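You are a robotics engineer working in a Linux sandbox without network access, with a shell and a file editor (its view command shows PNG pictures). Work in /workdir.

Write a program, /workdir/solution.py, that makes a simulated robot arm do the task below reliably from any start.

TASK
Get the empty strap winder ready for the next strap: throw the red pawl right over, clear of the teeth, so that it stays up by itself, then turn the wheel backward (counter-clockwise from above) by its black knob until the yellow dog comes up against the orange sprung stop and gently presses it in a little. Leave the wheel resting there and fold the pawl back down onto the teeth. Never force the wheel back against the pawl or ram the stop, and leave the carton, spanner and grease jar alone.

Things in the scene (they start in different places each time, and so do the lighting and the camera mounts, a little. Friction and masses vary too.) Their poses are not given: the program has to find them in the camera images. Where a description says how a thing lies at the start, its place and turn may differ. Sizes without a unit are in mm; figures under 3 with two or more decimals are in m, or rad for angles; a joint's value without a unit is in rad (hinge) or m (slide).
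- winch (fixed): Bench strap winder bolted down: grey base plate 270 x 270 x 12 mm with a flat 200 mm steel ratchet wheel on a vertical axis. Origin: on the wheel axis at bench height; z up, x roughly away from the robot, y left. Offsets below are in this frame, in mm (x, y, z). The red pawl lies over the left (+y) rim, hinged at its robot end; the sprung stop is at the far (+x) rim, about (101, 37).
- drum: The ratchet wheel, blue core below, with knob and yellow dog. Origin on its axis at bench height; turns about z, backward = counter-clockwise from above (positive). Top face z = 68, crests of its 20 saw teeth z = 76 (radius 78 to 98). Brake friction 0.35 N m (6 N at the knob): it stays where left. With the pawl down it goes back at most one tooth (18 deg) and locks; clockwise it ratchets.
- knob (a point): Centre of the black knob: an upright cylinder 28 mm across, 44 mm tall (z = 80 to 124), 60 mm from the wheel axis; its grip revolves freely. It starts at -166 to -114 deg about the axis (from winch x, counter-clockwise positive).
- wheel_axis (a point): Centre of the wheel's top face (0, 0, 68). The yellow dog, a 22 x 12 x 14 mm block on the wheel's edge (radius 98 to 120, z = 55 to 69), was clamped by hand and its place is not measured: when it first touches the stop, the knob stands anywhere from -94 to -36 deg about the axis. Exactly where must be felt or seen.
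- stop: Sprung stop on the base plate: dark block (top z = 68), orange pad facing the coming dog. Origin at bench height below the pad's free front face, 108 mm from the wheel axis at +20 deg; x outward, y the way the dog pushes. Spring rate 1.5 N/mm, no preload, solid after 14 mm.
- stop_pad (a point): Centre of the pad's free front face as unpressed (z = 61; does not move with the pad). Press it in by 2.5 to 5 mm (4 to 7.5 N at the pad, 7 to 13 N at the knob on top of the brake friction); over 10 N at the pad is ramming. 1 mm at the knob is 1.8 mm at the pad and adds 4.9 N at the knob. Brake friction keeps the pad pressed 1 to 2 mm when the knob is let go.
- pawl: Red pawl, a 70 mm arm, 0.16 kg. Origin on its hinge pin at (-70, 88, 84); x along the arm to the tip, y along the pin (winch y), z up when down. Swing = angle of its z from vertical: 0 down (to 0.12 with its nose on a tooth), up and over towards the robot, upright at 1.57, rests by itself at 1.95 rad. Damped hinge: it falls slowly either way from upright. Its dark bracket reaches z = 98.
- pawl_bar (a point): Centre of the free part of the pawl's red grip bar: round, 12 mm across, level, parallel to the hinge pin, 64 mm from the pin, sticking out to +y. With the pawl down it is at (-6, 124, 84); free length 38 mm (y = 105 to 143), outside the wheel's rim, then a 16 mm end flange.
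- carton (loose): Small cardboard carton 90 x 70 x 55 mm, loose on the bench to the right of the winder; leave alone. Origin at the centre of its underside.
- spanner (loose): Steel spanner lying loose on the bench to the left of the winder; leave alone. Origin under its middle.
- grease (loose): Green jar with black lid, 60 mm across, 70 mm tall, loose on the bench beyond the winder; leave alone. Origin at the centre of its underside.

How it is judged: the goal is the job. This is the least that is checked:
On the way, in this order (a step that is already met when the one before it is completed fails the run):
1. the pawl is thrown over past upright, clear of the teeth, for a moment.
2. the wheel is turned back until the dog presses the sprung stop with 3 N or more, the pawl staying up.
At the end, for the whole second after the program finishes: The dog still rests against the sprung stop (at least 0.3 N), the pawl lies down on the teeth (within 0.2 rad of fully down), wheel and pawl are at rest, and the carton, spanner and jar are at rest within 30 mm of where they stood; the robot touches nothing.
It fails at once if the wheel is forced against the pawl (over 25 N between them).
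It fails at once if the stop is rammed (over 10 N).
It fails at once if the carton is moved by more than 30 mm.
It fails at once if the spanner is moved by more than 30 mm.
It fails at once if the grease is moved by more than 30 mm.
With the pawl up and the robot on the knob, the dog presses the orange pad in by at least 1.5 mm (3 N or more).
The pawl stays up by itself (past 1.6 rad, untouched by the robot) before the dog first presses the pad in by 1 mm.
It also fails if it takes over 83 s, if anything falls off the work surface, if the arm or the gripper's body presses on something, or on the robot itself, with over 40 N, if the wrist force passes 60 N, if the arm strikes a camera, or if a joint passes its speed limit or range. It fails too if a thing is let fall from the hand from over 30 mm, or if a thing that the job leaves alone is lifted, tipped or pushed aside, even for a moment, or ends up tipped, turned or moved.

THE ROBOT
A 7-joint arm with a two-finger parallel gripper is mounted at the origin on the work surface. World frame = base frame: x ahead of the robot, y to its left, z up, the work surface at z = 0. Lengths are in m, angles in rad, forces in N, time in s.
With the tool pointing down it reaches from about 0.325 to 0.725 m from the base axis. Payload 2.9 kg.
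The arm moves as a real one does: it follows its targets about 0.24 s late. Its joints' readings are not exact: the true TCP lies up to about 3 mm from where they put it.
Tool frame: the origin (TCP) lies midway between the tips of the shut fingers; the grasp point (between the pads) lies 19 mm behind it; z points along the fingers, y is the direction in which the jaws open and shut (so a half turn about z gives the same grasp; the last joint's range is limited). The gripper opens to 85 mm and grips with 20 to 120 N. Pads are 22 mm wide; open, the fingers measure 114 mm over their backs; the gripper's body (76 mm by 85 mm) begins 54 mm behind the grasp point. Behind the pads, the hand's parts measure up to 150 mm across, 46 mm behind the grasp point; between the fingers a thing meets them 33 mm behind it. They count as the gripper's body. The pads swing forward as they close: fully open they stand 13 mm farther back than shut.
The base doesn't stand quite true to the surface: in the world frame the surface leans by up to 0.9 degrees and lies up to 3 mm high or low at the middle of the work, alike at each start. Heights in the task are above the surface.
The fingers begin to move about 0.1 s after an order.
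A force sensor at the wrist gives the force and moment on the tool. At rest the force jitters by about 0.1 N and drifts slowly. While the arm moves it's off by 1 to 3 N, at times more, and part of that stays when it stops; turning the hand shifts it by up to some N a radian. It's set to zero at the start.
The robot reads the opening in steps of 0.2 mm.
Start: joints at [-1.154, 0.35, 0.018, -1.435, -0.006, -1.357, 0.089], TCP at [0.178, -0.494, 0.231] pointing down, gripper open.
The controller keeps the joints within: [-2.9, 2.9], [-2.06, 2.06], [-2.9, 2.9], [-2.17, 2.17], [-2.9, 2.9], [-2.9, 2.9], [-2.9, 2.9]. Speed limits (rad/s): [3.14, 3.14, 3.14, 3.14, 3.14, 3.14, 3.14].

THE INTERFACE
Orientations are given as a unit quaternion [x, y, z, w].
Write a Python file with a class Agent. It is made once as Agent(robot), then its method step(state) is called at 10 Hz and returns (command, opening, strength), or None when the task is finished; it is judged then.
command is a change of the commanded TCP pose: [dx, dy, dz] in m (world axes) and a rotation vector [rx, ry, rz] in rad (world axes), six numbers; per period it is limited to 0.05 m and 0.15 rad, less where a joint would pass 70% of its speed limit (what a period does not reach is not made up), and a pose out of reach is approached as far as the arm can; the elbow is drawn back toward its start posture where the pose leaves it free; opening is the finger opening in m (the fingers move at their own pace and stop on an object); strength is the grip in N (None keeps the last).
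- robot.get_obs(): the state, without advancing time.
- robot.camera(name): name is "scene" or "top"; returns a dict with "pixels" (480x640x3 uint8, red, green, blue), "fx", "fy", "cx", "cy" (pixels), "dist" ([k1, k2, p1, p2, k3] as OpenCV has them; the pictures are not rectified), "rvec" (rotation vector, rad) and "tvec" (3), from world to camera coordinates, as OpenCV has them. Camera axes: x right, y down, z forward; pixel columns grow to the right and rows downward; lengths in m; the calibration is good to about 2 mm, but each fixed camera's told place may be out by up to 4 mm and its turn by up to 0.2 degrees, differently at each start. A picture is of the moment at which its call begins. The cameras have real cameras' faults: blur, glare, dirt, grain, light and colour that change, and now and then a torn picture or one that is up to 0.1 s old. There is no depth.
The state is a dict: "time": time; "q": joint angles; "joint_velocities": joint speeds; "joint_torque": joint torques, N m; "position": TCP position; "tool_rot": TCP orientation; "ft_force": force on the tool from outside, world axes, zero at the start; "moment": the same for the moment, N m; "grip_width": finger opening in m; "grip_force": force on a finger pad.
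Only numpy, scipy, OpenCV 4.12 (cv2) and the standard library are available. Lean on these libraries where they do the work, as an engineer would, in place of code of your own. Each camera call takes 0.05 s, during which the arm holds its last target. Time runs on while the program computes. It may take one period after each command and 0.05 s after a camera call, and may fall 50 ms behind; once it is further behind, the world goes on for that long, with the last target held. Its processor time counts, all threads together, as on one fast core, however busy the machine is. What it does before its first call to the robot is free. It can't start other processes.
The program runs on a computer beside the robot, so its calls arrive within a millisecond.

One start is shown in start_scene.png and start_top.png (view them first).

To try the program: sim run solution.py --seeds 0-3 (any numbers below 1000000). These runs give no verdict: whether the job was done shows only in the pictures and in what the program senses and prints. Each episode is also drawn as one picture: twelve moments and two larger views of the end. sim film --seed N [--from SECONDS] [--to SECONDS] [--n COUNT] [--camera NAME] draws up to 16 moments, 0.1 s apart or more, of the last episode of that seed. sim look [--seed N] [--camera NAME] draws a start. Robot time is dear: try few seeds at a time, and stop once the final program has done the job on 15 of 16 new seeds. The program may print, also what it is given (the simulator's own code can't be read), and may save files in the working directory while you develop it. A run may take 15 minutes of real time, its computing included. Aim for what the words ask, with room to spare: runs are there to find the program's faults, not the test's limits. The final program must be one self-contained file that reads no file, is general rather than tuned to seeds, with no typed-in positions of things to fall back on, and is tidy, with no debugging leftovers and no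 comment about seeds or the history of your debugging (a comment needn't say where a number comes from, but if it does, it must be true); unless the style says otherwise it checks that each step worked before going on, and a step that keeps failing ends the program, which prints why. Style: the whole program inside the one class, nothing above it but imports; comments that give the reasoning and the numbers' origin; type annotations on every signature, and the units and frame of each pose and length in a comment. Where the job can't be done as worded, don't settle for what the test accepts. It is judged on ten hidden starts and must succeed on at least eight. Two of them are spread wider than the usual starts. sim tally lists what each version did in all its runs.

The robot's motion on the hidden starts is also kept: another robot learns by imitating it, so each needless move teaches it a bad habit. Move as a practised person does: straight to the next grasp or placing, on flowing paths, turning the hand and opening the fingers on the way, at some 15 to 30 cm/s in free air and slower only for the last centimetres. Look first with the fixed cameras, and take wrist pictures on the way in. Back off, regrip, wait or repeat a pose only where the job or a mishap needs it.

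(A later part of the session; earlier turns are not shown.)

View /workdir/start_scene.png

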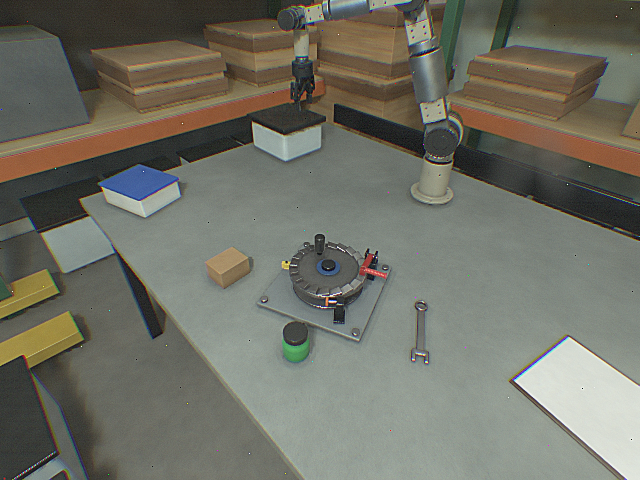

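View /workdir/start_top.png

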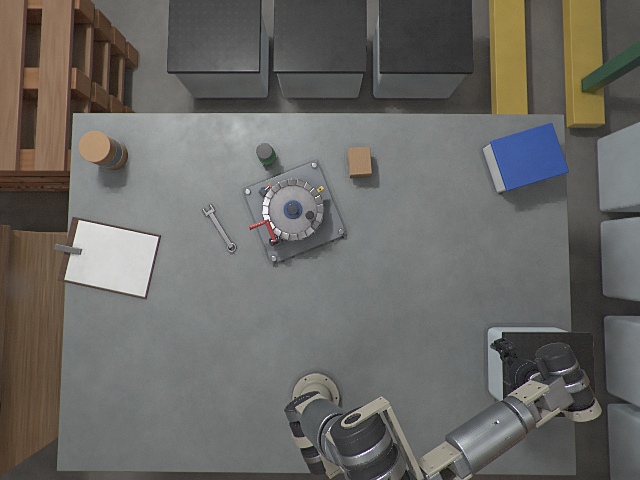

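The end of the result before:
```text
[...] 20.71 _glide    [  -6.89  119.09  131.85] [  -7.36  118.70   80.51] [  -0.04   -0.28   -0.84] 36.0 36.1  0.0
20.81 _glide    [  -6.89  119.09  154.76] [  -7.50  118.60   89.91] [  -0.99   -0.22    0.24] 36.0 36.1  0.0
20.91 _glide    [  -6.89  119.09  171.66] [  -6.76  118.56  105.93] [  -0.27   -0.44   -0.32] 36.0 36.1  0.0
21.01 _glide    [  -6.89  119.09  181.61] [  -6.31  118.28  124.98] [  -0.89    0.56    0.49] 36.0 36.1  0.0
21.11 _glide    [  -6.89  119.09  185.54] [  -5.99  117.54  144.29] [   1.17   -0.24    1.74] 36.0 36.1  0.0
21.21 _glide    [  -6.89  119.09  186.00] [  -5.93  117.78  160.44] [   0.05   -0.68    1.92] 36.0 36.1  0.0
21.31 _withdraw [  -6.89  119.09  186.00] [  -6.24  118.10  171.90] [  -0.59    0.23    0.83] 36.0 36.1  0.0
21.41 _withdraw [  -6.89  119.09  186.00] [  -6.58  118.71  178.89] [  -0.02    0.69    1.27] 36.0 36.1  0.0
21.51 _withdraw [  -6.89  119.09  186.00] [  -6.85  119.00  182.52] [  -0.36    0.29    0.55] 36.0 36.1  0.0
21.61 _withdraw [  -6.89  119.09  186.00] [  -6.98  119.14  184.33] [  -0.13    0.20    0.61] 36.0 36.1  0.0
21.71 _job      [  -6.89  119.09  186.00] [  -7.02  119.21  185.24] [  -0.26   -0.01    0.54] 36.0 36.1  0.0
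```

View /workdir/pics/film_14_0.png

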